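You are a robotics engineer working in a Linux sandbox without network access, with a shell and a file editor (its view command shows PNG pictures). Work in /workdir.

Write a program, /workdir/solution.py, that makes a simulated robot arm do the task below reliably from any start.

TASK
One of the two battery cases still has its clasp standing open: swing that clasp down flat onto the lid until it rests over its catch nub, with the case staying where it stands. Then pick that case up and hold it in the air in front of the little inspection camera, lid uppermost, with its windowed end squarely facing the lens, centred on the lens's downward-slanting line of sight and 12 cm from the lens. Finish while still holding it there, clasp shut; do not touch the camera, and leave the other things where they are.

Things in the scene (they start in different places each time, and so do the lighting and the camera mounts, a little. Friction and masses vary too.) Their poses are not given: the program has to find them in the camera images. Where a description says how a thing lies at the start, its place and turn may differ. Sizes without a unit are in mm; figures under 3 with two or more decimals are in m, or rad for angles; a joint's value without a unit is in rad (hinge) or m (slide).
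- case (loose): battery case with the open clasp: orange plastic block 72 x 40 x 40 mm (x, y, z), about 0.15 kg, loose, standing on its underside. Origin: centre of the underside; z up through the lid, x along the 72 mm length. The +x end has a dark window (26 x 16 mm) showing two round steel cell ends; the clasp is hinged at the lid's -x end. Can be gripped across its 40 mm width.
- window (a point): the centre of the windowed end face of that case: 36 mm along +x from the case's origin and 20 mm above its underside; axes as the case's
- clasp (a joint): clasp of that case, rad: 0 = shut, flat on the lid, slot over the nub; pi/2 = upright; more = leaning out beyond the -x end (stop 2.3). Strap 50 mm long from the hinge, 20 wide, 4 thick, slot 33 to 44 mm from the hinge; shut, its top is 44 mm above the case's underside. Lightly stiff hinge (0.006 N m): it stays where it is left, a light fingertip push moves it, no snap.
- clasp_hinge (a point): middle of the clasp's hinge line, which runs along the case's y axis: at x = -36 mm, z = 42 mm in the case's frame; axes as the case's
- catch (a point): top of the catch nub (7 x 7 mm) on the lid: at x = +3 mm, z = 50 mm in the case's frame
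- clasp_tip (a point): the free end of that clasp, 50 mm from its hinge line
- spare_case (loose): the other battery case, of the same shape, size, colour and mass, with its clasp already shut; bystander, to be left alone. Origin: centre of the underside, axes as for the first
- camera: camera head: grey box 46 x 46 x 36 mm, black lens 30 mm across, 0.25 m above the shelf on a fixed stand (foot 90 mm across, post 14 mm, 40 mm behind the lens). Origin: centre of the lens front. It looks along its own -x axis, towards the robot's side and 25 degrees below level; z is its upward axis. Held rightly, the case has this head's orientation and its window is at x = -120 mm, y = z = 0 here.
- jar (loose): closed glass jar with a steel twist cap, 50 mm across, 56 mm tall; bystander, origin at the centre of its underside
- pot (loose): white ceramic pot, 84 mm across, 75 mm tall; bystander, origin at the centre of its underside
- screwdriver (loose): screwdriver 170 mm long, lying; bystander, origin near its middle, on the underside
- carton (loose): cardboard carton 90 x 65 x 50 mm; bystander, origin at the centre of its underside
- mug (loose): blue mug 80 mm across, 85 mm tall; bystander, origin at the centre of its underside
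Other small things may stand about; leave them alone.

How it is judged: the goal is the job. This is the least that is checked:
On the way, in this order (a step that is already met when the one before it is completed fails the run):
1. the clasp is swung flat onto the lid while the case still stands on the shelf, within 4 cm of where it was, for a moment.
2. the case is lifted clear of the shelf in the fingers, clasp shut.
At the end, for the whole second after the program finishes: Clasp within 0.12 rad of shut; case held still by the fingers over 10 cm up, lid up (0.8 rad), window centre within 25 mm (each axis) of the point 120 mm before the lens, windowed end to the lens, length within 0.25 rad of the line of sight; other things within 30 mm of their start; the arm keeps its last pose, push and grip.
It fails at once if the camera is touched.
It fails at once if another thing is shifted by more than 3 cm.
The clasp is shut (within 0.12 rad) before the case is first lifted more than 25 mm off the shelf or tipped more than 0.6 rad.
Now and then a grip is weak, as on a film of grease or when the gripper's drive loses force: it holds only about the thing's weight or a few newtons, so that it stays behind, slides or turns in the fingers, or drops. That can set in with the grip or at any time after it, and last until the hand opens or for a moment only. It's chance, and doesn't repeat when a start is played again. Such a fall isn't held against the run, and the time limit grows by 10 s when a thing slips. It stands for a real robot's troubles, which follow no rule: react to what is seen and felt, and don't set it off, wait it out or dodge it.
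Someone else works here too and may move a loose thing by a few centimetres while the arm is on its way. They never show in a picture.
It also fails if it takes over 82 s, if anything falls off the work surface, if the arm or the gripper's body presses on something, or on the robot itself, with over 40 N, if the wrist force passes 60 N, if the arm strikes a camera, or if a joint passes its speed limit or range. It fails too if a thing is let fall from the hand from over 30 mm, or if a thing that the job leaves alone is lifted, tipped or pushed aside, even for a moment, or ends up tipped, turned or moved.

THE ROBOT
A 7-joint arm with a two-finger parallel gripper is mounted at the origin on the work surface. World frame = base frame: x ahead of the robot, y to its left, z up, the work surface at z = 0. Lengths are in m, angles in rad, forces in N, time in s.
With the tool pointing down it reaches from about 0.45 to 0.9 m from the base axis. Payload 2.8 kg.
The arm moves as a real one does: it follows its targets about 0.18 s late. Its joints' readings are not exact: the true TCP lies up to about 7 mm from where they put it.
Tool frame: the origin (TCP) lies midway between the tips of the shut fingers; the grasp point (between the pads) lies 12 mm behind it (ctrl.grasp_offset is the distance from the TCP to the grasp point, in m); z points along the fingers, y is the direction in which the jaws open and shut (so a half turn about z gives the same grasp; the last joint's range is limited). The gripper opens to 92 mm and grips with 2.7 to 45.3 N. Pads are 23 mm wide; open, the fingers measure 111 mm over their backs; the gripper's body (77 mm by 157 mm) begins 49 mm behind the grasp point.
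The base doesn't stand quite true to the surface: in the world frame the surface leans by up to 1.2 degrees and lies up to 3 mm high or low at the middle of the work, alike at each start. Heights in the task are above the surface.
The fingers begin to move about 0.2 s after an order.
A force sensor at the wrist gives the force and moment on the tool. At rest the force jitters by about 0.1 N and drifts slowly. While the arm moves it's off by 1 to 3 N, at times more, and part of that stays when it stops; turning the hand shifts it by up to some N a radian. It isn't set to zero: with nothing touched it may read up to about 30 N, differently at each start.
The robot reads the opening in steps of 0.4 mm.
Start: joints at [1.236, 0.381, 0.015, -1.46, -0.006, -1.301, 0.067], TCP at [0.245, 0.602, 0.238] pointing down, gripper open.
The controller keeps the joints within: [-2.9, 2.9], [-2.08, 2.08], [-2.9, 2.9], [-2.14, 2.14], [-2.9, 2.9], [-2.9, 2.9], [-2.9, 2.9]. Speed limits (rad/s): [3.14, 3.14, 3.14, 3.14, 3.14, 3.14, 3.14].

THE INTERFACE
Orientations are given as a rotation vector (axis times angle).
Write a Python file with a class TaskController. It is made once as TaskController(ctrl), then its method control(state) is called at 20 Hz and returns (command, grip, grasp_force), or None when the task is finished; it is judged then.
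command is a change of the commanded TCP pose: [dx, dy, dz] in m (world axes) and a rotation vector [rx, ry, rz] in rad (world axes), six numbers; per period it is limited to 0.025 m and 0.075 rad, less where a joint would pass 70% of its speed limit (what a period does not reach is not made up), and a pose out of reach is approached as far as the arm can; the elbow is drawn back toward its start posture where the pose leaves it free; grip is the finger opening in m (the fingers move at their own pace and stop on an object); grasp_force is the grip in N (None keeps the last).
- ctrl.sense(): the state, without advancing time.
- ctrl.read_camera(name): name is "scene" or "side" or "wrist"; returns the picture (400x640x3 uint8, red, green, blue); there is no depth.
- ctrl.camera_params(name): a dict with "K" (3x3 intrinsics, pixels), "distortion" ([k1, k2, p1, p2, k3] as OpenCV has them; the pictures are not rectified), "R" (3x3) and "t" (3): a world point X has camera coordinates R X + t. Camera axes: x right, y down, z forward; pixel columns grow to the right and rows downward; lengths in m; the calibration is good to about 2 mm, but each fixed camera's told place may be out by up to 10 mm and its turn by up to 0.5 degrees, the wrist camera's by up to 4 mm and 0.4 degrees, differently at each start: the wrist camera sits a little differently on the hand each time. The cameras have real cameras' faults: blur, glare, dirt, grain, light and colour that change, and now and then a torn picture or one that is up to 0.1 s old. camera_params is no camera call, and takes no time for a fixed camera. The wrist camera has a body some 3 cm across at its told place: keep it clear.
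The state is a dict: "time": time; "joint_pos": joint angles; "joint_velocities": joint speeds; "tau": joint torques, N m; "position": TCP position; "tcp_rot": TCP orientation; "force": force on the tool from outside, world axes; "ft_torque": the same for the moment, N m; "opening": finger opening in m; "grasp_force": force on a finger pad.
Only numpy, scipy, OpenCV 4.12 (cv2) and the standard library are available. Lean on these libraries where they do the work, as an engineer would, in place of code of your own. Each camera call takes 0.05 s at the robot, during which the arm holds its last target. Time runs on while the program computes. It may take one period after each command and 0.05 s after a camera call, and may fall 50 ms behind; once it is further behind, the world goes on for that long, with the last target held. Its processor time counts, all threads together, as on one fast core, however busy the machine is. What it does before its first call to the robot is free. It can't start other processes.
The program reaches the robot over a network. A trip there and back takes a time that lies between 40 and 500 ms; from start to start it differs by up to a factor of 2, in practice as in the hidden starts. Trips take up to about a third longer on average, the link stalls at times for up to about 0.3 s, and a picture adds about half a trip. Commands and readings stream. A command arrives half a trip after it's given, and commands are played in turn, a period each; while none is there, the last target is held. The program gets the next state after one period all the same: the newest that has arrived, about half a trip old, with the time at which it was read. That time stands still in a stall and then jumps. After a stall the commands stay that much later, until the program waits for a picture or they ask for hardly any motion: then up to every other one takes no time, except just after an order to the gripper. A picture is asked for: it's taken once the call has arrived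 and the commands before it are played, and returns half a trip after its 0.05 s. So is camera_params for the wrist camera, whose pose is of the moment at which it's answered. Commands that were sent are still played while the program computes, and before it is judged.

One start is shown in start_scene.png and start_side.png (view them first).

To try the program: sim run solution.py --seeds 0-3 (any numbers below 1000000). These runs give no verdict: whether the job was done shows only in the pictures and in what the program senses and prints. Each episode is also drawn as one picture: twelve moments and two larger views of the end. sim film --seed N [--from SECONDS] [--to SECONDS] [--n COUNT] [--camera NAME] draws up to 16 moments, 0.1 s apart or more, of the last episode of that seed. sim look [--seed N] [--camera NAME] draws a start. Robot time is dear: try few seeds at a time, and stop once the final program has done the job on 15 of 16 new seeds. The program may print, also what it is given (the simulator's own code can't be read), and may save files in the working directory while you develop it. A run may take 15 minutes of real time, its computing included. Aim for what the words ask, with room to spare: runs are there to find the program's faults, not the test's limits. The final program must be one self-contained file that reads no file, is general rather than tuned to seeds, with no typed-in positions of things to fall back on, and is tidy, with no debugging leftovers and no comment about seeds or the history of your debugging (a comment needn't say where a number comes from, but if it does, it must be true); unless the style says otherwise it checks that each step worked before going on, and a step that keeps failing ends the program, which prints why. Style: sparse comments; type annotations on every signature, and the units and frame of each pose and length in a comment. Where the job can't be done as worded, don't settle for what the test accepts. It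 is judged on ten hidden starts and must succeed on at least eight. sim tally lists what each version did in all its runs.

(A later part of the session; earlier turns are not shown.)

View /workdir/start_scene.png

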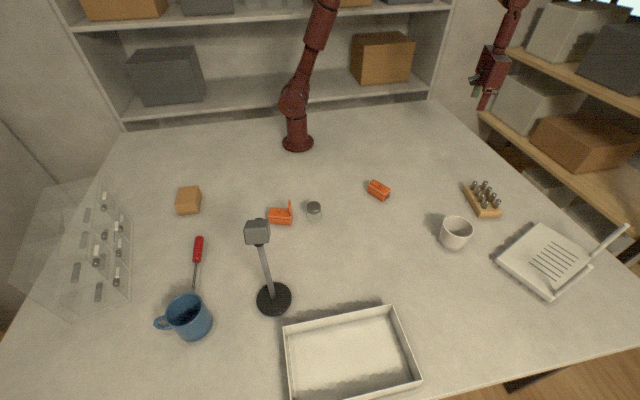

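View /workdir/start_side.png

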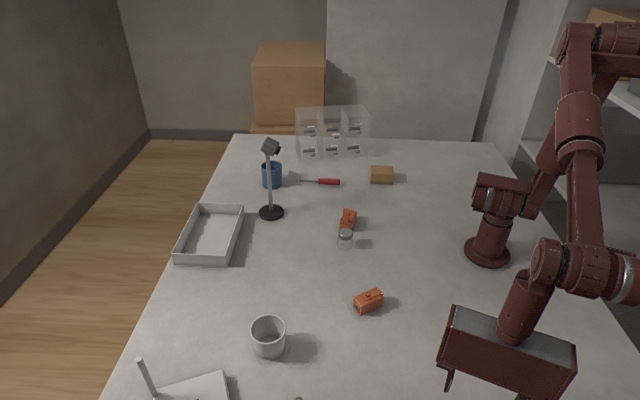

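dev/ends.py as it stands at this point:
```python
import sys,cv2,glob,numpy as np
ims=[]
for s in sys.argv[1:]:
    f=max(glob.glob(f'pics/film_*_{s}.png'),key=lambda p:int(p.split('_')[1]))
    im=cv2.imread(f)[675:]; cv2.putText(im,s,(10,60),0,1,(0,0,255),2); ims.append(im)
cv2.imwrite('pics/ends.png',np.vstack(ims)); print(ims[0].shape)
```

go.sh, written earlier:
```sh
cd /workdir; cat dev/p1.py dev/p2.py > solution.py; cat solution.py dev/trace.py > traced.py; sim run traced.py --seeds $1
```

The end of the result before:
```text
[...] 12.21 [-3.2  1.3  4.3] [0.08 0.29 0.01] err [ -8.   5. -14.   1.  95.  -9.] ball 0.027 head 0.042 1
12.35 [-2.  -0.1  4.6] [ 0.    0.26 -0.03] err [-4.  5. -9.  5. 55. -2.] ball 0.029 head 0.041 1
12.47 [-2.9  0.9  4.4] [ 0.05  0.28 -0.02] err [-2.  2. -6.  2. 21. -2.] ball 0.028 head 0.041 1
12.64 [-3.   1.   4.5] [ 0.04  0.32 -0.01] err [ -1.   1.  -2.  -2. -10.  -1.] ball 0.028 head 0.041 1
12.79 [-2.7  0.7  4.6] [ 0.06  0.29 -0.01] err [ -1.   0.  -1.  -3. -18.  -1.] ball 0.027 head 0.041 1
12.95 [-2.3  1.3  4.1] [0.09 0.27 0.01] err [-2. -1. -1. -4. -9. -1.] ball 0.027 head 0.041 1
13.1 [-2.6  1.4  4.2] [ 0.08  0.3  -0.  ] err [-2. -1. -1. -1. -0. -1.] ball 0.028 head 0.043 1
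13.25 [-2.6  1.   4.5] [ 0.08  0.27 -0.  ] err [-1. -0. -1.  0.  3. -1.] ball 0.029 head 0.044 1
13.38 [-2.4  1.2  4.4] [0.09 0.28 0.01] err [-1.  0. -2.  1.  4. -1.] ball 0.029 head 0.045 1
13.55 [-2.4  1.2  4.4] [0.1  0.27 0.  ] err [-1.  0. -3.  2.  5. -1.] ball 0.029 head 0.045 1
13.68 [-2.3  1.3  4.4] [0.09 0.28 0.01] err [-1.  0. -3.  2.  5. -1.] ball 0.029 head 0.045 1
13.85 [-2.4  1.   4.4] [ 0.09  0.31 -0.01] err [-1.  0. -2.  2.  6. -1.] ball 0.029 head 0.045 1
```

```bash
cd /workdir && sed -n '/^# -* the job/,/^class TaskController/p;/def viewpoint/,/def find_open_case/p;/def shut_clasp/,/def turn_needed/p' solution.py; grep -n "seed\|DEBUG\|TODO\|open(" solution.py; wc -l solution.py
```

```text
# ---------------------------------------------------------------- the job

CLEAR_MATCH, FAIR_MATCH = 0.87, 0.81  # outline overlap in a close view: beyond doubt, and the least for a case
TIP_HALF = np.array([0.0115, 0.007])  # half the size of the shut fingertips along the tool's x and y, m
ON_STRAP, ON_LID = 0.026, 0.069  # hinge to the fingertips' leading edge where they feel for strap and lid, m
GRASP_HEIGHT = 0.027  # grasp point in the case frame, m
MAX_TILT = 0.36  # of the fingers towards the windowed end, rad
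GRASP_OPENING, GRASP_FORCE = 0.070, 35.0  # m, N
GRIP_LOOK_HEIGHT, LOOK_HEIGHT, CARRY_HEIGHT = 0.09, 0.12, 0.14  # world heights of the TCP, m
LAST_REPRESS, LAST_REGRIP = 60.0, 64.0  # s; later there is no time to press the clasp again, or to grip afresh
ATTEMPTS = 5


def fingertip(case: Case, x: float, z: float, turn: float) -> Array:
    """Tool turned by `turn` (rad) from a case, its tips' leading edge at x, z (m, case axes) from the hinge."""
    ahead = TIP_HALF @ np.abs([np.cos(turn), np.sin(turn)])
    return tool_pose(apply(case.frame, HINGE + [x - ahead, 0, z]), heading(case.frame) + turn)


class TaskController:
    def viewpoint(self, case: Case, along: bool, height: float, poor_looks: int) -> Array:
        """Tool pose over a case at a world height (m), its x axis along or across the case.

        Across, it lies towards the windowed end, from where an open clasp stands out best, and it is turned
        the way that leaves most room for swinging the clasp. After poor looks it moves on, to get clear of
        glare, dirt or something orange in the background.
        """
        def above(ahead: float, turn: float) -> Array:
            return tool_pose(np.r_[apply(case.frame, np.array([ahead, 0, 0]))[:2], height], heading(case.frame) + turn)

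        def cramp(tool: Array) -> float:
            return max(0.0, 1 - self.arm.clearance(tool) / STAND_MARGIN)

        options, aside = [], (0.0, 0.03, -0.03)[poor_looks] if along else 0.0
        back = 0.035 if poor_looks else 0.01
        for turn in (0, np.pi) if along else (-np.pi / 2, np.pi / 2):
            for ahead in (0.0, -0.03, 0.03) if along else (0.06, 0.03, 0.0, -0.03, -0.06):
                tool = above(ahead, turn) @ pose((-back, aside, 0))
                twist = abs(self.arm.twist(tool)[1])
                if along:
                    cost = 0.1 * turn + abs(ahead)
                else:
                    cost = 0.01 * twist + abs(ahead - 0.06 * (1 - poor_looks))
                    cost += 0.1 * (cramp(above(-0.085, turn)) + cramp(above(0.03, turn)))
                options.append((cost + 0.02 * cramp(tool) + cramp(self.arm.eased(tool)) + (twist > TWIST_LIMIT), tool))
        return min(options, key=lambda option: option[0])[1]

    def inspect(self, case: Case, along: bool, height: float, known_way: bool = True) -> Steps:
        """Hovers over a case until it is seen well and where it is expected; returns the best sighting.

        A shut case looks much alike from both ends, so it keeps the way it faces if that is known.
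        """
        looks: list[Case] = []
        self.arm.opening = GRASP_OPENING if along else 0.0  # so that the fingers do not hide the case
        for _ in range(3):
            poor_looks = sum(look.match <= CLEAR_MATCH for look in looks)
            yield from self.arm.move(self.viewpoint(case, along, height, poor_looks))
            yield from self.arm.fingers(self.arm.opening)
            view = self.arm.picture("wrist")
            spot = min(orange_spots(view), key=lambda point: np.linalg.norm(point - case.centre), default=None)
            if spot is None or np.linalg.norm(spot - case.centre) > 0.1:
                seen = replace(case, match=0.0)
            elif along and known_way:  # the clasp has been felt to lie flat
                seen = fit_standing(view, spot, margin=0.08)
            else:
                seen = fit_standing(view, spot)
            if known_way and seen.clasp < OPEN_CLASP and seen.frame[:3, 0] @ case.frame[:3, 0] < 0:
                seen = Case(seen.frame @ pose(yaw=np.pi), 0.0, seen.match)
            self.report(f"case at {seen.frame[:3, 3].round(3)}, yaw {heading(seen.frame):.2f}, "
                        f"clasp {seen.clasp:.2f}, match {seen.match:.2f}")
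            looks.append(seen)
            expected = np.linalg.norm(seen.centre - case.centre) < 0.04 and seen.frame[:3, 0] @ case.frame[:3, 0] > 0.9
            if expected and seen.match > CLEAR_MATCH:
                return seen
            if seen.match > FAIR_MATCH:
                case = seen
        return max(looks, key=lambda look: look.match)

    def find_open_case(self, candidates: list[Case]) -> Steps:
    def shut_clasp(self, case: Case) -> Steps:
        """Swings the clasp until it gauges flat; returns the case."""
        for _ in range(ATTEMPTS):
            yield from self.swing_clasp(case)
            if (yield from self.press_clasp(case)):
                return replace(case, clasp=0.0)
            case = yield from self.inspect(case, along=False, height=LOOK_HEIGHT)
            if case.match < FAIR_MATCH:
                raise Failure("the case is no longer to be seen")
            case.clasp += 0.2
        raise Failure("the clasp will not shut")

    def turning_cost(self, tool: Array) -> float:
        turn, twist = self.arm.twist(tool)
        return 0.05 * abs(turn) + 10 * max(0.0, abs(twist) - TWIST_LIMIT)

    def swing_clasp(self, case: Case) -> Steps:
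        """Swings the clasp most of the way over with the shut fingertips."""
        arm = self.arm
        # Beyond upright the fingers carry the strap's tip along its arc; then their edge rides on its back.
        first = np.clip(case.clasp + 0.1, np.pi / 2, CLASP_STOP)
        arc = [(STRAP_LENGTH * np.cos(angle) - 0.004, STRAP_LENGTH * np.sin(angle) - 0.015)
               for angle in np.linspace(first, np.pi / 2, 5)]
        arc += [(radius * np.cos(angle), radius * np.sin(angle))
                for angle, radius in zip(np.linspace(1.4, 0.38, 7), np.linspace(0.034, ON_STRAP + 0.002, 7))]
        above, behind = ((arc[0][0] - 0.010, z) for z in (STRAP_LENGTH + 0.015, arc[0][1]))

        def cost(turn: float) -> float:
            """The hand's wide side lies along the case, unless the stand is in its way."""
            tools = [fingertip(case, *point, turn) for point in (above, behind, arc[4], arc[-1])]
            cramp = max(0.0, 0.022 - min(arm.clearance(arm.eased(tool)) for tool in tools))
            return 100 * cramp + 0.3 * (abs(np.cos(turn)) > 0.1) + self.turning_cost(tools[0])

        turn = min(np.arange(-8, 8) * np.pi / 8, key=cost)
        yield from arm.fingers(0.0)
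        yield from arm.move(fingertip(case, *above, turn))
        yield from arm.follow([fingertip(case, *behind, turn)], 0.08)
        yield from arm.follow([fingertip(case, *point, turn) for point in arc], 0.06)

    def press_clasp(self, case: Case) -> Steps:
        """Presses the swung clasp home; returns whether it lies flat, just its own thickness above the bare lid."""
        arm = self.arm
        turn = min((-np.pi / 2, np.pi / 2), key=lambda turn: self.turning_cost(fingertip(case, ON_STRAP, 0, turn)))
        # Both touches are made with the same lean of the hand, so that their heights compare.
        leaning = max((arm.eased(fingertip(case, x, 0.01, turn)) for x in (ON_STRAP, ON_LID)), key=lambda t: t[2, 2])

        def over(x: float, z: float) -> Array:
            return rigid(fingertip(case, x, z, turn)[:3, 3], leaning[:3, :3])

        if abs(wrap(heading(arm.aim) - heading(case.frame) - turn)) > 0.1:
            yield from arm.follow([raised(arm.aim, 0.04)], 0.1)
            yield from arm.move(over(ON_STRAP, 0.05))
        yield from arm.follow([over(ON_STRAP, 0.0104)], 0.08)
        yield from arm.settle()
        on_strap, on_lid = (yield from arm.feel_down(0.021, 0.0025, 2.5)), None
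        if on_strap is not None:
            level = on_strap - apply(case.frame, HINGE)[2]
            yield from arm.follow([over(ON_STRAP, level + 0.015)], 0.1)
            yield from arm.follow([over(ON_LID, level + 0.015), over(ON_LID, level + 0.001)], 0.1)
            yield from arm.settle()
            on_lid = yield from arm.feel_down(0.015, 0.0025, 2.5)
        if on_lid is None:
            self.report("the fingers found no case under them")
            yield from arm.rise(LOOK_HEIGHT)
            return False
        self.shelf = on_lid - TIP_HALF @ np.abs(leaning[2, :2]) - CASE_SIZE[2]
        flat = abs(on_strap - on_lid - STRAP_THICKNESS) < 0.0023
        self.report(f"strap stands {(on_strap - on_lid) * 1000:.1f} mm above the lid: {'shut' if flat else 'not shut'}")
        yield from arm.rise(on_lid + 0.045 if flat else LOOK_HEIGHT)
        return flat

    # ------------------------------------------------------------ gripping and showing

    def turn_needed(self, place: Array) -> float:
1066 solution.py
```

```bash
cd /workdir && python - <<'E'
s=open('solution.py').read()
def rep(a,b):
    global s
    assert s.count(a)==1,(s.count(a),a); s=s.replace(a,b)
rep('''    def turning_cost(self, tool: Array) -> float:
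''','''    def turning_cost(self, tool: Array) -> float:
        """Grows with the turn that leads to a tool pose, and steeply beyond the last joint's range."""
''')
rep('''        leaning = max((arm.eased(fingertip(case, x, 0.01, turn)) for x in (ON_STRAP, ON_LID)), key=lambda t: t[2, 2])
''','''        touches = [arm.eased(fingertip(case, x, 0.01, turn)) for x in (ON_STRAP, ON_LID)]
        leaning = max(touches, key=lambda tool: tool[2, 2])
''')
rep('''        # Beyond upright the fingers carry the strap's tip along its arc; then their edge rides on its back.
''','''        # Beyond upright the fingers carry the strap's tip along its arc; then their edge rides on its back.
        # Points are x, z from the hinge in the case's axes, m.
''')
open('solution.py','w').write(s)
E
awk 'length>120' solution.py; md5sum solution.py; sim run solution.py --seeds 45-48 && python dev/ends.py 45 46 47 48
```

View /workdir/pics/ends.png

```text
3bfdfefa402b94a93362c91d0e3fe330  solution.py
seed 45: ran (37.58 s, 1.23 s of it while the program computed)
  peaks (forces smoothed over 0.04 s; joint_speed as a share of its limit): {'wrist_N': 12.52, 'joint_speed': 0.41}
  printed:
      5.7 s  lens at [0.58  0.121 0.247], yaw 0.20, edge support 0.36
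      8.1 s  case at [ 0.44   0.271 -0.006], yaw -1.60, clasp 1.78, match 0.91
     19.6 s  strap stands 3.4 mm above the lid: shut
     23.7 s  case at [ 0.442  0.273 -0.003], yaw -1.59, clasp 0.00, match 0.94
     36.1 s  by the arm's readings the window is 1 mm and 0.00 rad from its place
     36.1 s  done: the case is held in front of the lens, clasp shut
seed 46: ran (37.51 s, 1.2 s of it while the program computed)
  peaks (forces smoothed over 0.04 s; joint_speed as a share of its limit): {'wrist_N': 11.22, 'joint_speed': 0.5}
  printed:
      6.6 s  lens at [ 0.646 -0.194  0.252], yaw 0.11, edge support 0.52
      9.4 s  case at [ 0.481 -0.231  0.003], yaw -0.41, clasp 1.34, match 0.93
     20.0 s  strap stands 3.5 mm above the lid: shut
     24.0 s  case at [ 0.483 -0.235  0.004], yaw -0.40, clasp 0.00, match 0.95
     36.0 s  by the arm's readings the window is 1 mm and 0.00 rad from its place
     36.0 s  done: the case is held in front of the lens, clasp shut
seed 47: ran (43.54 s, 1.76 s of it while the program computed)
  peaks (forces smoothed over 0.04 s; joint_speed as a share of its limit): {'wrist_N': 10.77, 'joint_speed': 0.41}
  printed:
      7.3 s  lens at [0.711 0.08  0.25 ], yaw -0.23, edge support 0.52
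     10.6 s  case at [ 0.556 -0.12  -0.002], yaw -2.68, clasp 2.04, match 0.91
     21.2 s  strap stands 3.8 mm above the lid: shut
     25.8 s  case at [ 0.555 -0.119 -0.   ], yaw -2.68, clasp 0.00, match 0.95
     42.0 s  by the arm's readings the window is 1 mm and 0.00 rad from its place
     42.0 s  done: the case is held in front of the lens, clasp shut
seed 48: ran (43.53 s, 1.34 s of it while the program computed)
  peaks (forces smoothed over 0.04 s; joint_speed as a share of its limit): {'wrist_N': 10.92, 'joint_speed': 0.42}; upsets: ['case was moved 16 mm at 8.4 s']
  printed:
      6.8 s  lens at [ 0.598 -0.01   0.252], yaw 0.13, edge support 0.54
     12.1 s  case at [ 0.53   0.278 -0.004], yaw -1.31, clasp 1.63, match 0.92
     22.8 s  strap stands 3.4 mm above the lid: shut
     27.8 s  case at [ 0.529  0.271 -0.001], yaw -1.30, clasp 0.00, match 0.93
     42.0 s  by the arm's readings the window is 1 mm and 0.00 rad from its place
     42.0 s  done: the case is held in front of the lens, clasp shut
seed 45 drawn, picture: /workdir/pics/film_67_45.png
seed 46 drawn, picture: /workdir/pics/film_67_46.png
seed 47 drawn, picture: /workdir/pics/film_67_47.png
seed 48 drawn, picture: /workdir/pics/film_67_48.png
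4 run
(450, 1200, 3)
```

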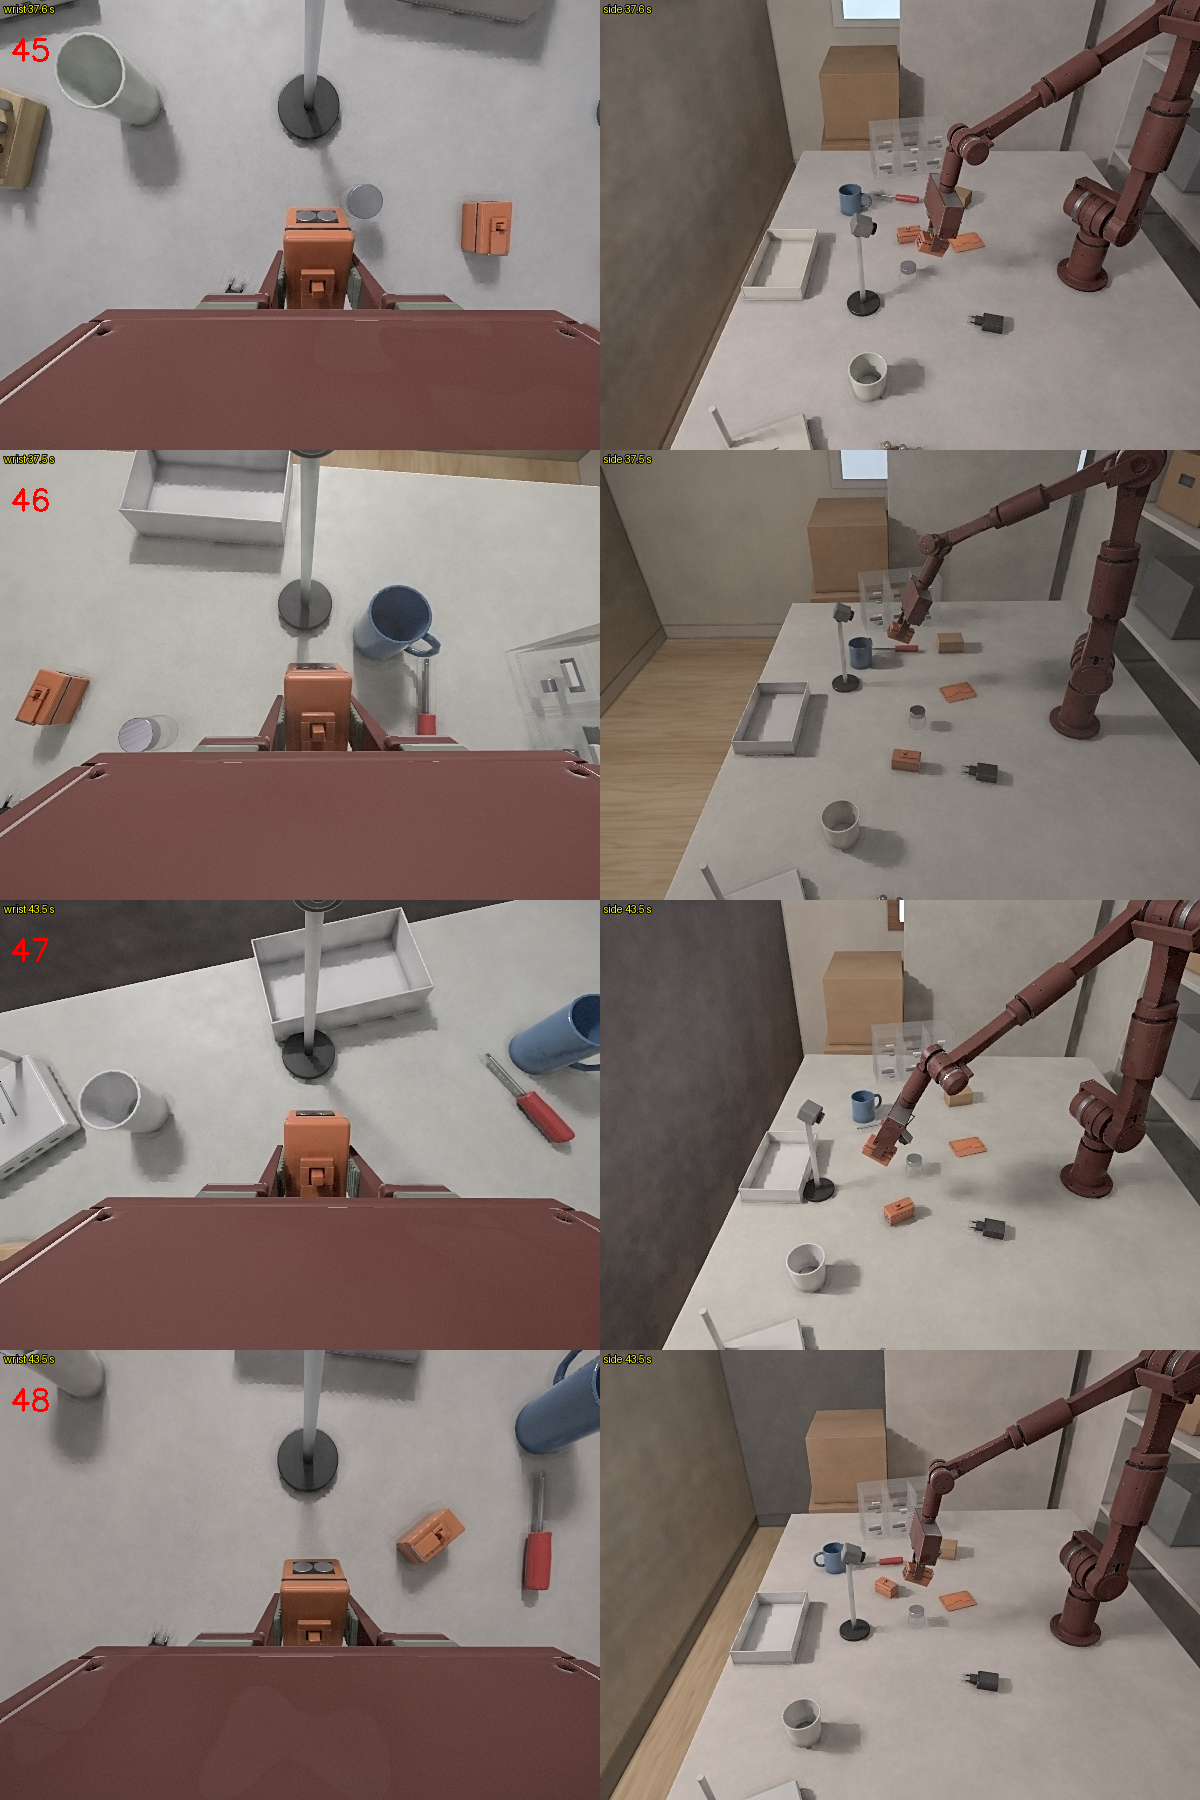

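```bash
cd /workdir && sim run solution.py --seeds 49-52 && python dev/ends.py 49 50 51 52
```

View /workdir/pics/ends.png

```text
seed 49: ran (36.31 s, 1.49 s of it while the program computed)
  peaks (forces smoothed over 0.04 s; joint_speed as a share of its limit): {'wrist_N': 10.13, 'joint_speed': 0.47}; upsets: ['case was moved 26 mm at 6.8 s']
  printed:
      5.4 s  lens at [0.655 0.147 0.249], yaw 0.11, edge support 0.49
      9.3 s  case at [ 0.476 -0.17   0.002], yaw -0.67, clasp 1.94, match 0.92
     19.4 s  strap stands 3.5 mm above the lid: shut
     23.5 s  case at [ 0.474 -0.173  0.005], yaw -0.66, clasp 0.00, match 0.94
     34.9 s  by the arm's readings the window is 1 mm and 0.00 rad from its place
     34.9 s  done: the case is held in front of the lens, clasp shut
seed 50: ran (35.18 s, 1.77 s of it while the program computed)
  peaks (forces smoothed over 0.04 s; joint_speed as a share of its limit): {'wrist_N': 10.25, 'joint_speed': 0.49}
  printed:
      6.0 s  lens at [0.718 0.072 0.249], yaw 0.31, edge support 0.48
      9.0 s  case at [ 0.489 -0.128  0.   ], yaw -0.29, clasp 1.42, match 0.92
     18.8 s  strap stands 3.6 mm above the lid: shut
     22.6 s  case at [ 0.487 -0.13   0.005], yaw -0.29, clasp 0.00, match 0.94
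     33.7 s  by the arm's readings the window is 1 mm and 0.00 rad from its place
     33.7 s  done: the case is held in front of the lens, clasp shut
seed 51: ran (55.48 s, 1.86 s of it while the program computed)
  peaks (forces smoothed over 0.04 s; joint_speed as a share of its limit): {'wrist_N': 19.8, 'joint_speed': 0.51}
  printed:
      5.9 s  lens at [0.679 0.089 0.249], yaw -0.17, edge support 0.45
      8.9 s  case at [ 0.497  0.219 -0.008], yaw -2.75, clasp 1.98, match 0.92
     10.5 s  case at [ 0.5    0.218 -0.013], yaw -2.76, clasp 2.05, match 0.91
     18.8 s  strap stands 3.8 mm above the lid: shut
     22.4 s  case at [ 0.5    0.219 -0.005], yaw -2.78, clasp 0.00, match 0.94
     22.4 s  turning the case by -1.2 rad, to a heading that the hand can take it from
     41.4 s  case at [ 0.499  0.219 -0.004], yaw 2.31, clasp 0.00, match 0.94
     54.0 s  by the arm's readings the window is 1 mm and 0.00 rad from its place
     54.0 s  done: the case is held in front of the lens, clasp shut
seed 52: ran (34.91 s, 1.62 s of it while the program computed)
  peaks (forces smoothed over 0.04 s; joint_speed as a share of its limit): {'wrist_N': 10.15, 'joint_speed': 0.45}
  printed:
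      6.2 s  lens at [0.701 0.035 0.248], yaw -0.30, edge support 0.49
      9.8 s  case at [ 0.458 -0.147 -0.003], yaw 0.32, clasp 1.37, match 0.92
     18.8 s  strap stands 4.0 mm above the lid: shut
     22.3 s  case at [ 0.457 -0.151 -0.   ], yaw 0.31, clasp 0.00, match 0.95
     33.5 s  by the arm's readings the window is 1 mm and 0.00 rad from its place
     33.5 s  done: the case is held in front of the lens, clasp shut
seed 49 drawn, picture: /workdir/pics/film_71_49.png
seed 50 drawn, picture: /workdir/pics/film_71_50.png
seed 51 drawn, picture: /workdir/pics/film_71_51.png
seed 52 drawn, picture: /workdir/pics/film_71_52.png
4 run
(450, 1200, 3)
```

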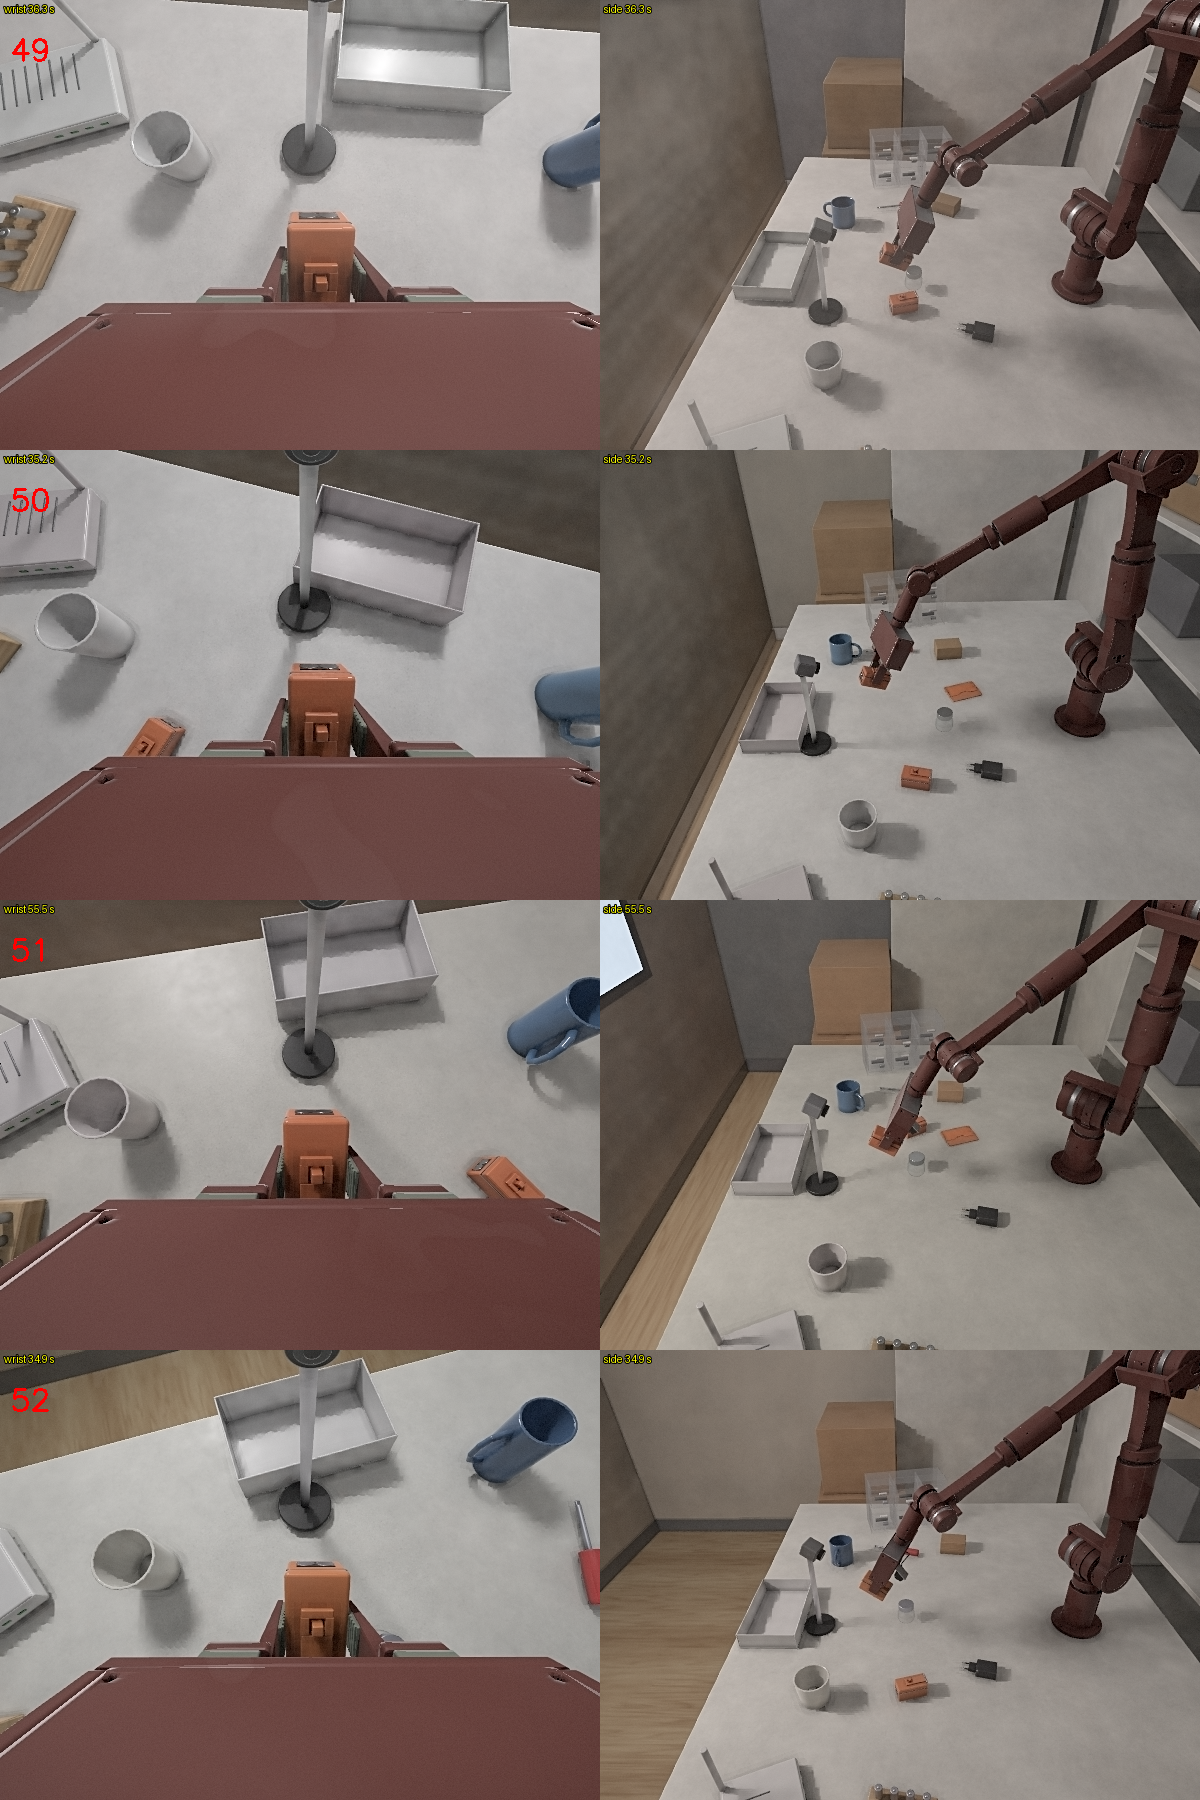

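```bash
cd /workdir && sim run solution.py --seeds 53-56 && python dev/ends.py 53 54 55 56
```

View /workdir/pics/ends.png

```text
seed 53: ran (35.18 s, 1.51 s of it while the program computed)
  peaks (forces smoothed over 0.04 s; joint_speed as a share of its limit): {'wrist_N': 11.91, 'joint_speed': 0.42}
  printed:
      5.8 s  lens at [0.546 0.151 0.248], yaw 0.29, edge support 0.50
      8.3 s  case at [ 0.399  0.244 -0.007], yaw 1.67, clasp 1.84, match 0.92
     17.8 s  strap stands 4.6 mm above the lid: shut
     21.4 s  case at [ 0.399  0.245 -0.003], yaw 1.66, clasp 0.00, match 0.94
     33.7 s  by the arm's readings the window is 1 mm and 0.00 rad from its place
     33.7 s  done: the case is held in front of the lens, clasp shut
seed 54: ran (37.8 s, 1.49 s of it while the program computed)
  peaks (forces smoothed over 0.04 s; joint_speed as a share of its limit): {'wrist_N': 11.09, 'joint_speed': 0.42}; upsets: ['case was moved 30 mm at 8.0 s']
  printed:
      6.4 s  lens at [0.65 0.01 0.25], yaw 0.05, edge support 0.52
      9.8 s  case at [ 0.475  0.137 -0.002], yaw 0.98, clasp 1.43, match 0.92
     20.3 s  strap stands 4.3 mm above the lid: shut
     24.1 s  case at [ 0.471  0.137 -0.   ], yaw 0.97, clasp 0.00, match 0.94
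     36.3 s  by the arm's readings the window is 1 mm and 0.00 rad from its place
     36.3 s  done: the case is held in front of the lens, clasp shut
seed 55: ran (53.49 s, 1.82 s of it while the program computed)
  peaks (forces smoothed over 0.04 s; joint_speed as a share of its limit): {'wrist_N': 18.61, 'joint_speed': 0.63}; upsets: ['case was moved 21 mm at 7.1 s']
  printed:
      5.5 s  lens at [0.718 0.104 0.251], yaw -0.14, edge support 0.50
      8.4 s  case at [ 0.534  0.193 -0.003], yaw -3.04, clasp 1.61, match 0.92
     18.6 s  strap stands 4.0 mm above the lid: shut
     22.2 s  case at [ 0.537  0.195 -0.   ], yaw -3.03, clasp 0.00, match 0.93
     22.2 s  turning the case by -0.7 rad, to a heading that the hand can take it from
     39.3 s  case at [0.534 0.196 0.   ], yaw 2.55, clasp 0.00, match 0.94
     52.0 s  by the arm's readings the window is 1 mm and 0.00 rad from its place
     52.0 s  done: the case is held in front of the lens, clasp shut
seed 56: ran (41.54 s, 1.41 s of it while the program computed)
  peaks (forces smoothed over 0.04 s; joint_speed as a share of its limit): {'wrist_N': 9.94, 'joint_speed': 0.42}
  printed:
      7.8 s  lens at [ 0.714 -0.114  0.252], yaw 0.16, edge support 0.50
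     10.3 s  case at [ 0.529 -0.201  0.002], yaw -0.84, clasp 1.35, match 0.93
     21.5 s  strap stands 3.4 mm above the lid: shut
     26.1 s  case at [ 0.526 -0.205  0.003], yaw -0.84, clasp 0.00, match 0.94
     40.0 s  by the arm's readings the window is 1 mm and 0.00 rad from its place
     40.0 s  done: the case is held in front of the lens, clasp shut
seed 53 drawn, picture: /workdir/pics/film_75_53.png
seed 54 drawn, picture: /workdir/pics/film_75_54.png
seed 55 drawn, picture: /workdir/pics/film_75_55.png
seed 56 drawn, picture: /workdir/pics/film_75_56.png
4 run
(450, 1200, 3)
```

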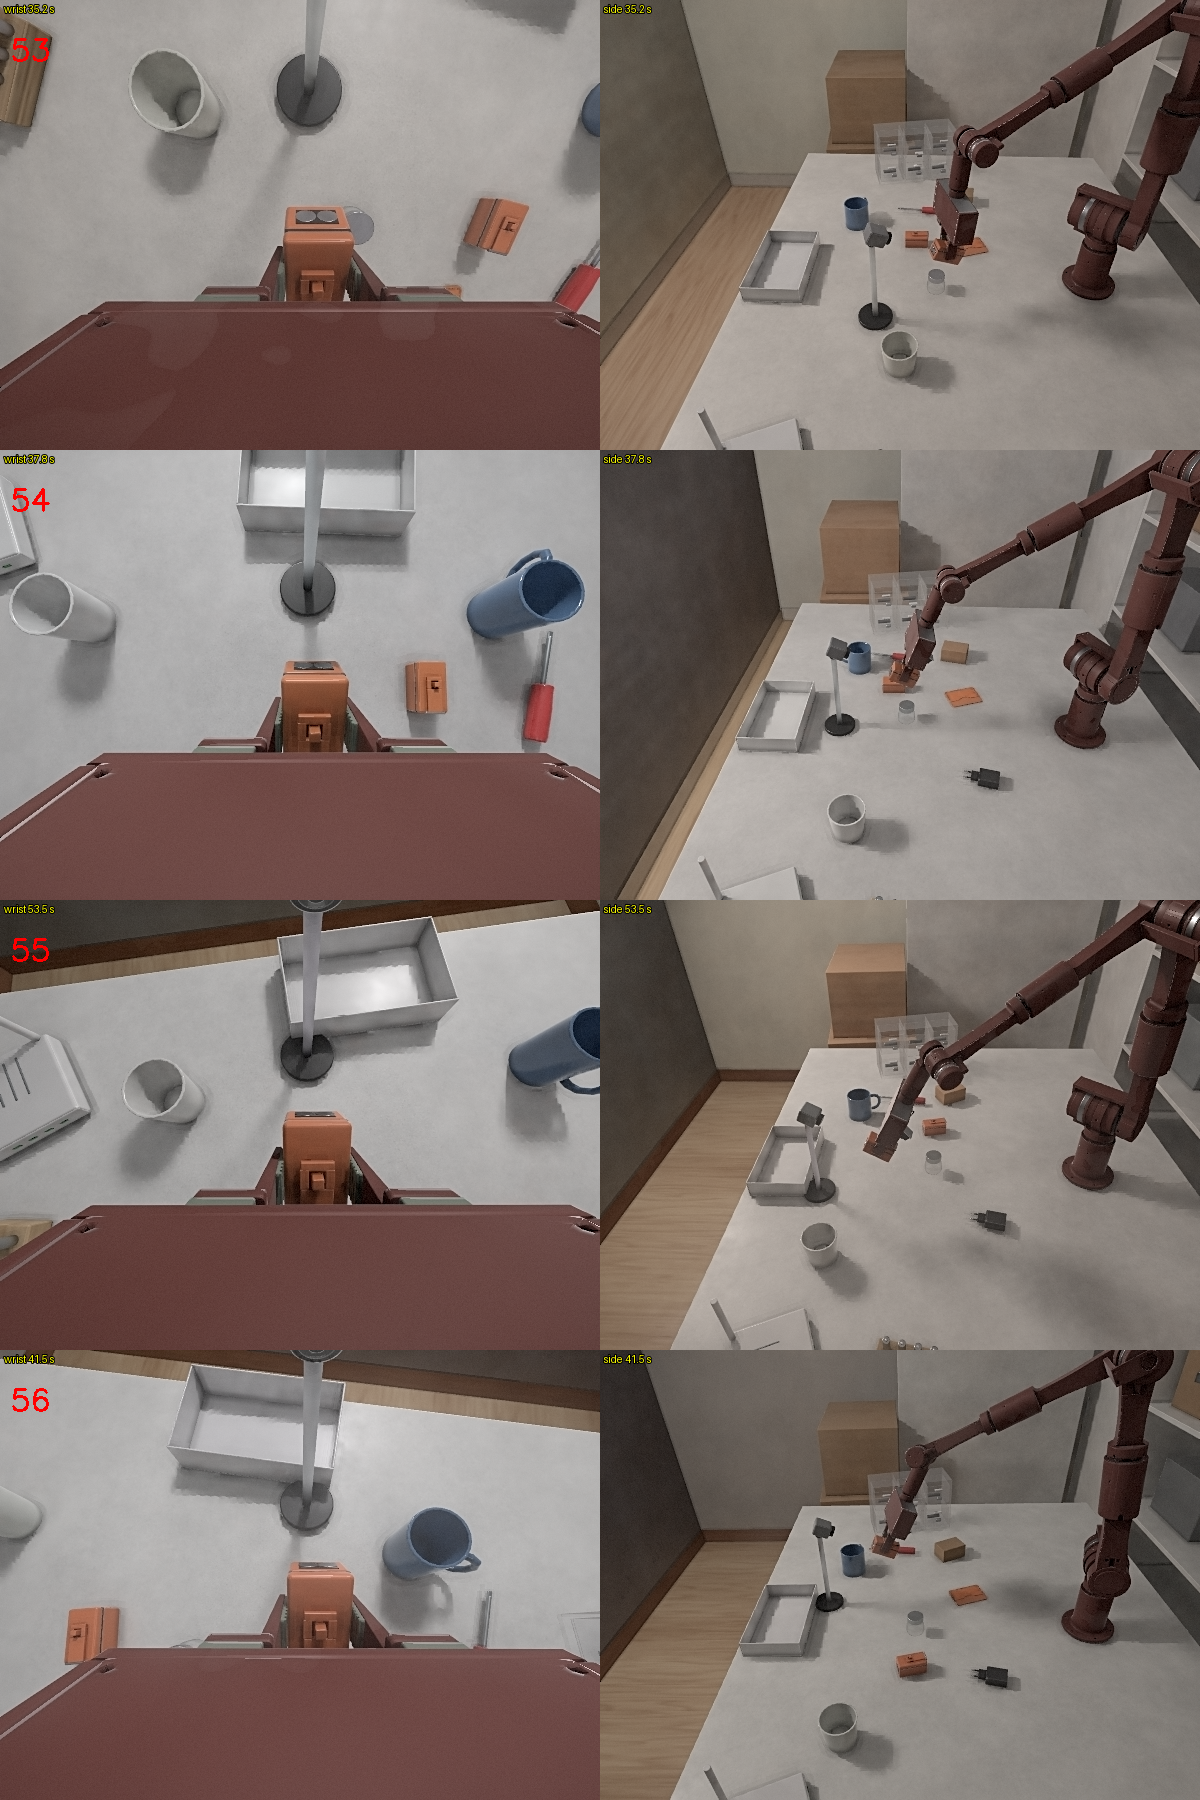

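```bash
cd /workdir && sim run solution.py --seeds 57-60 && python dev/ends.py 57 58 59 60; sim tally | tail -14; md5sum solution.py
```

View /workdir/pics/ends.png

```text
seed 57: ran (41.41 s, 1.67 s of it while the program computed)
  peaks (forces smoothed over 0.04 s; joint_speed as a share of its limit): {'wrist_N': 13.89, 'joint_speed': 0.42}
  printed:
      7.4 s  lens at [0.703 0.003 0.259], yaw -0.08, edge support 0.41
     10.0 s  case at [ 0.475  0.113 -0.001], yaw -2.01, clasp 2.14, match 0.91
     21.5 s  strap stands 3.5 mm above the lid: shut
     25.5 s  case at [0.473 0.112 0.002], yaw -2.01, clasp 0.00, match 0.94
     39.9 s  by the arm's readings the window is 1 mm and 0.00 rad from its place
     39.9 s  done: the case is held in front of the lens, clasp shut
seed 58: ran (42.17 s, 2.11 s of it while the program computed)
  peaks (forces smoothed over 0.04 s; joint_speed as a share of its limit): {'wrist_N': 12.27, 'joint_speed': 0.54}; upsets: ['case was moved 17 mm at 7.5 s']
  printed:
      6.3 s  lens at [0.676 0.185 0.246], yaw -0.16, edge support 0.40
      8.8 s  case at [ 0.506  0.14  -0.013], yaw 1.92, clasp 1.73, match 0.87
     10.4 s  case at [ 0.507  0.144 -0.01 ], yaw 1.91, clasp 0.00, match 0.92
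     12.0 s  case at [ 0.506  0.144 -0.007], yaw 1.92, clasp 1.70, match 0.93
     13.8 s  case at [ 0.507  0.14  -0.012], yaw 1.92, clasp 1.72, match 0.91
     22.3 s  strap stands 4.5 mm above the lid: shut
     26.2 s  case at [ 0.506  0.143 -0.005], yaw 1.91, clasp 0.00, match 0.94
     40.7 s  by the arm's readings the window is 1 mm and 0.00 rad from its place
     40.7 s  done: the case is held in front of the lens, clasp shut
seed 59: ran (35.85 s, 1.71 s of it while the program computed)
  peaks (forces smoothed over 0.04 s; joint_speed as a share of its limit): {'wrist_N': 10.78, 'joint_speed': 0.46}; upsets: ['case was moved 15 mm at 7.6 s']
  printed:
      5.8 s  lens at [0.658 0.024 0.251], yaw -0.06, edge support 0.52
      8.6 s  case at [ 0.386  0.179 -0.004], yaw 2.10, clasp 1.74, match 0.92
     18.1 s  strap stands 4.1 mm above the lid: shut
     21.5 s  case at [ 0.384  0.18  -0.001], yaw 2.09, clasp 0.00, match 0.94
     34.4 s  by the arm's readings the window is 1 mm and 0.02 rad from its place
     34.4 s  done: the case is held in front of the lens, clasp shut
seed 60: ran (44.14 s, 1.5 s of it while the program computed)
  peaks (forces smoothed over 0.04 s; joint_speed as a share of its limit): {'wrist_N': 10.45, 'joint_speed': 0.5}
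  printed:
      7.2 s  lens at [ 0.644 -0.049  0.252], yaw 0.32, edge support 0.55
     11.3 s  case at [ 0.559 -0.216 -0.002], yaw -3.02, clasp 2.02, match 0.90
     22.4 s  strap stands 4.1 mm above the lid: shut
     26.9 s  case at [ 0.558 -0.212  0.002], yaw -3.03, clasp 0.00, match 0.95
     42.6 s  by the arm's readings the window is 1 mm and 0.00 rad from its place
     42.6 s  done: the case is held in front of the lens, clasp shut
seed 57 drawn, picture: /workdir/pics/film_79_57.png
seed 58 drawn, picture: /workdir/pics/film_79_58.png
seed 59 drawn, picture: /workdir/pics/film_79_59.png
seed 60 drawn, picture: /workdir/pics/film_79_60.png
4 run
(450, 1200, 3)
versions 1-7: 25 runs
version 8, inject.py: 1 runs, on seeds 9; peak wrist force 12 N, highest fall 85 mm, largest shift of a thing to be left alone 1 mm
version 9, solution.py: 8 runs, on seeds 20-27; peak wrist force 20 N, highest fall 0 mm, largest shift of a thing to be left alone 0 mm
version 10, traced.py: 1 runs, on seeds 24; peak wrist force 2 N, highest fall 0 mm, largest shift of a thing to be left alone 0 mm
version 11, traced.py: 3 runs, on seeds 24,119,136; peak wrist force 12 N, highest fall 0 mm, largest shift of a thing to be left alone 0 mm
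version 12, traced.py: 2 runs, on seeds 24,28; peak wrist force 12 N, highest fall 0 mm, largest shift of a thing to be left alone 0 mm
version 13, solution.py: 4 runs, on seeds 28-31; peak wrist force 13 N, highest fall 0 mm, largest shift of a thing to be left alone 0 mm
version 14, solution.py: 4 runs, on seeds 32-35; peak wrist force 17 N, highest fall 0 mm, largest shift of a thing to be left alone 0 mm
version 15, solution.py: 4 runs, on seeds 32,34,36-37; peak wrist force 13 N, highest fall 0 mm, largest shift of a thing to be left alone 0 mm
version 16, solution.py: 8 runs, on seeds 32,38-44; peak wrist force 13 N, highest fall 0 mm, largest shift of a thing to be left alone 0 mm
version 17, solution.py: 2 runs, on seeds 35,41; peak wrist force 12 N, highest fall 0 mm, largest shift of a thing to be left alone 0 mm
version 18, traced.py: 1 runs, on seeds 41; peak wrist force 11 N, highest fall 0 mm, largest shift of a thing to be left alone 0 mm
version 19, solution.py as it stands: 16 runs, on seeds 45-60; peak wrist force 20 N, highest fall 0 mm, largest shift of a thing to be left alone 0 mm
3bfdfefa402b94a93362c91d0e3fe330  solution.py
```

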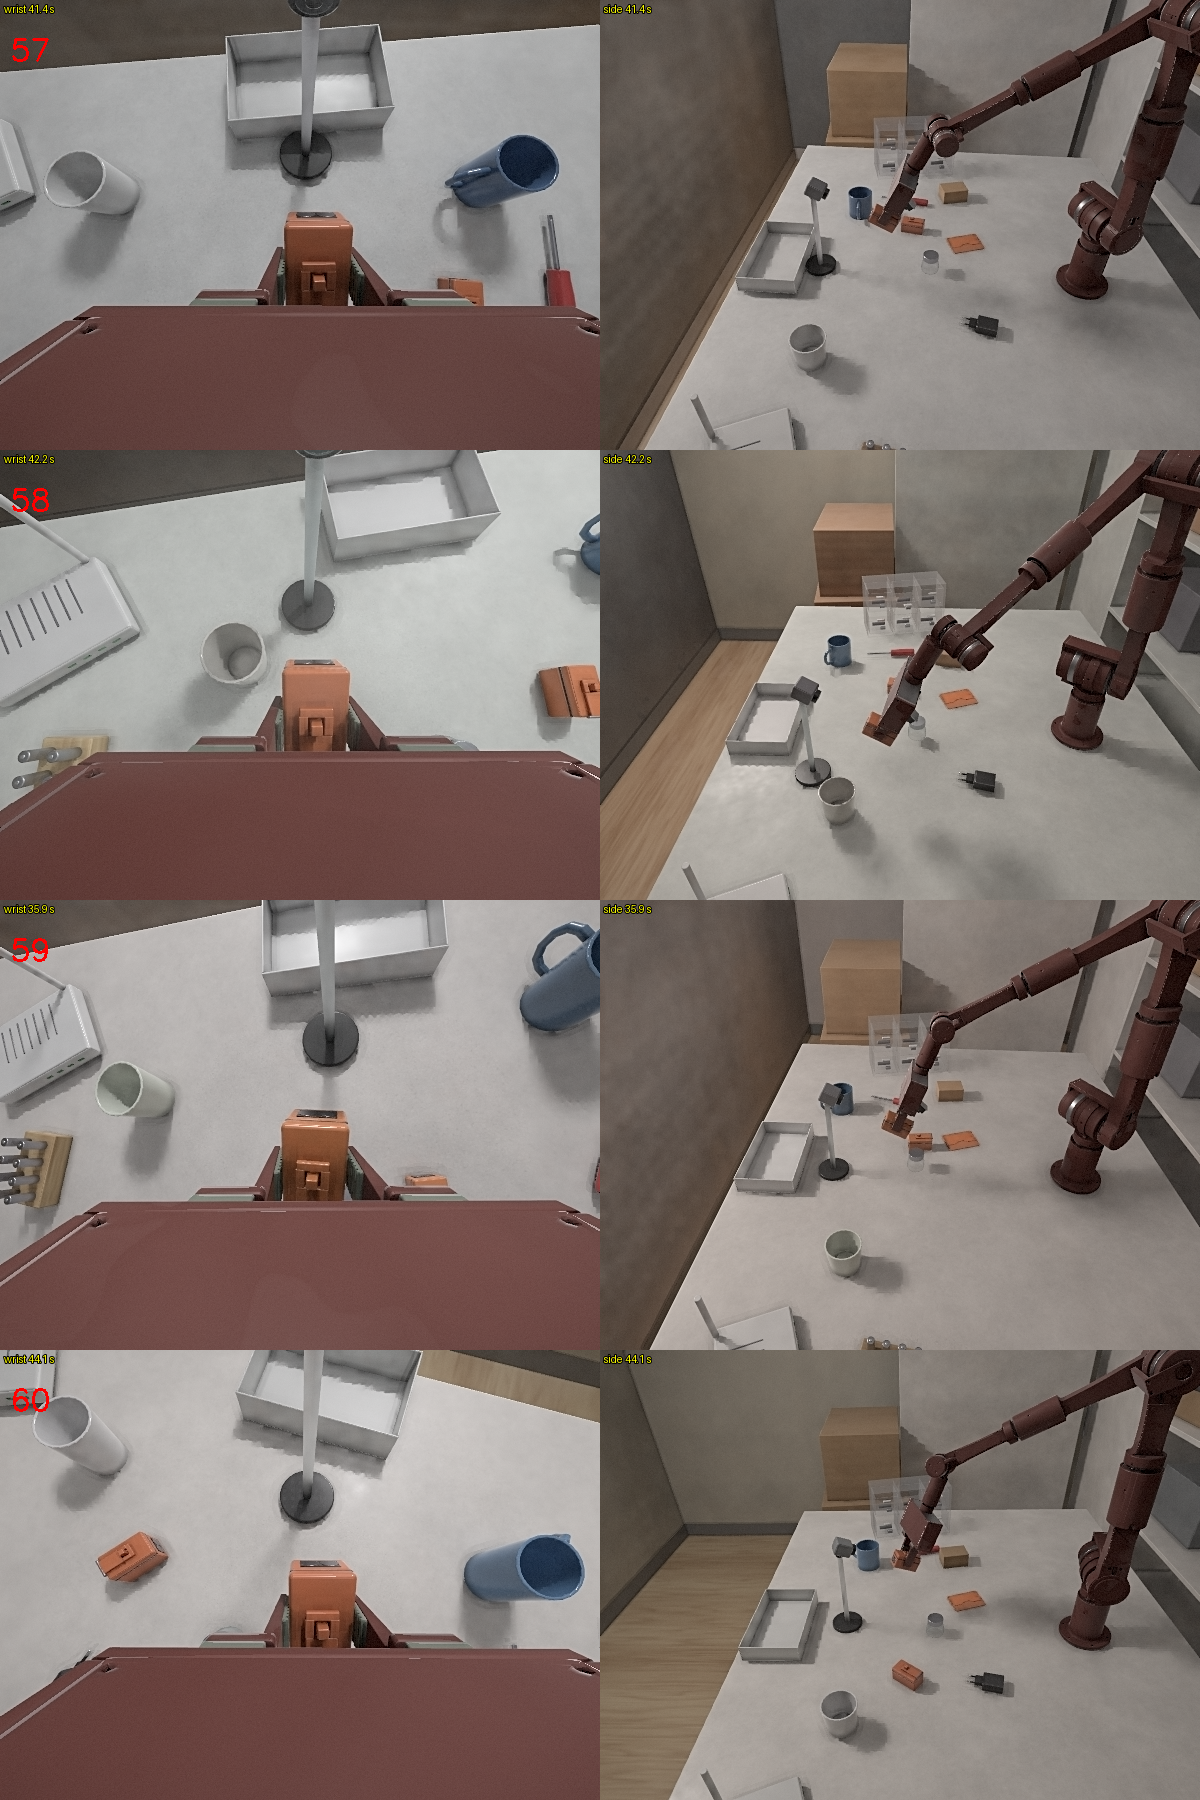

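```bash
cd /workdir && rm -f go.sh traced.py && md5sum solution.py
```

```text
3bfdfefa402b94a93362c91d0e3fe330  solution.py
```

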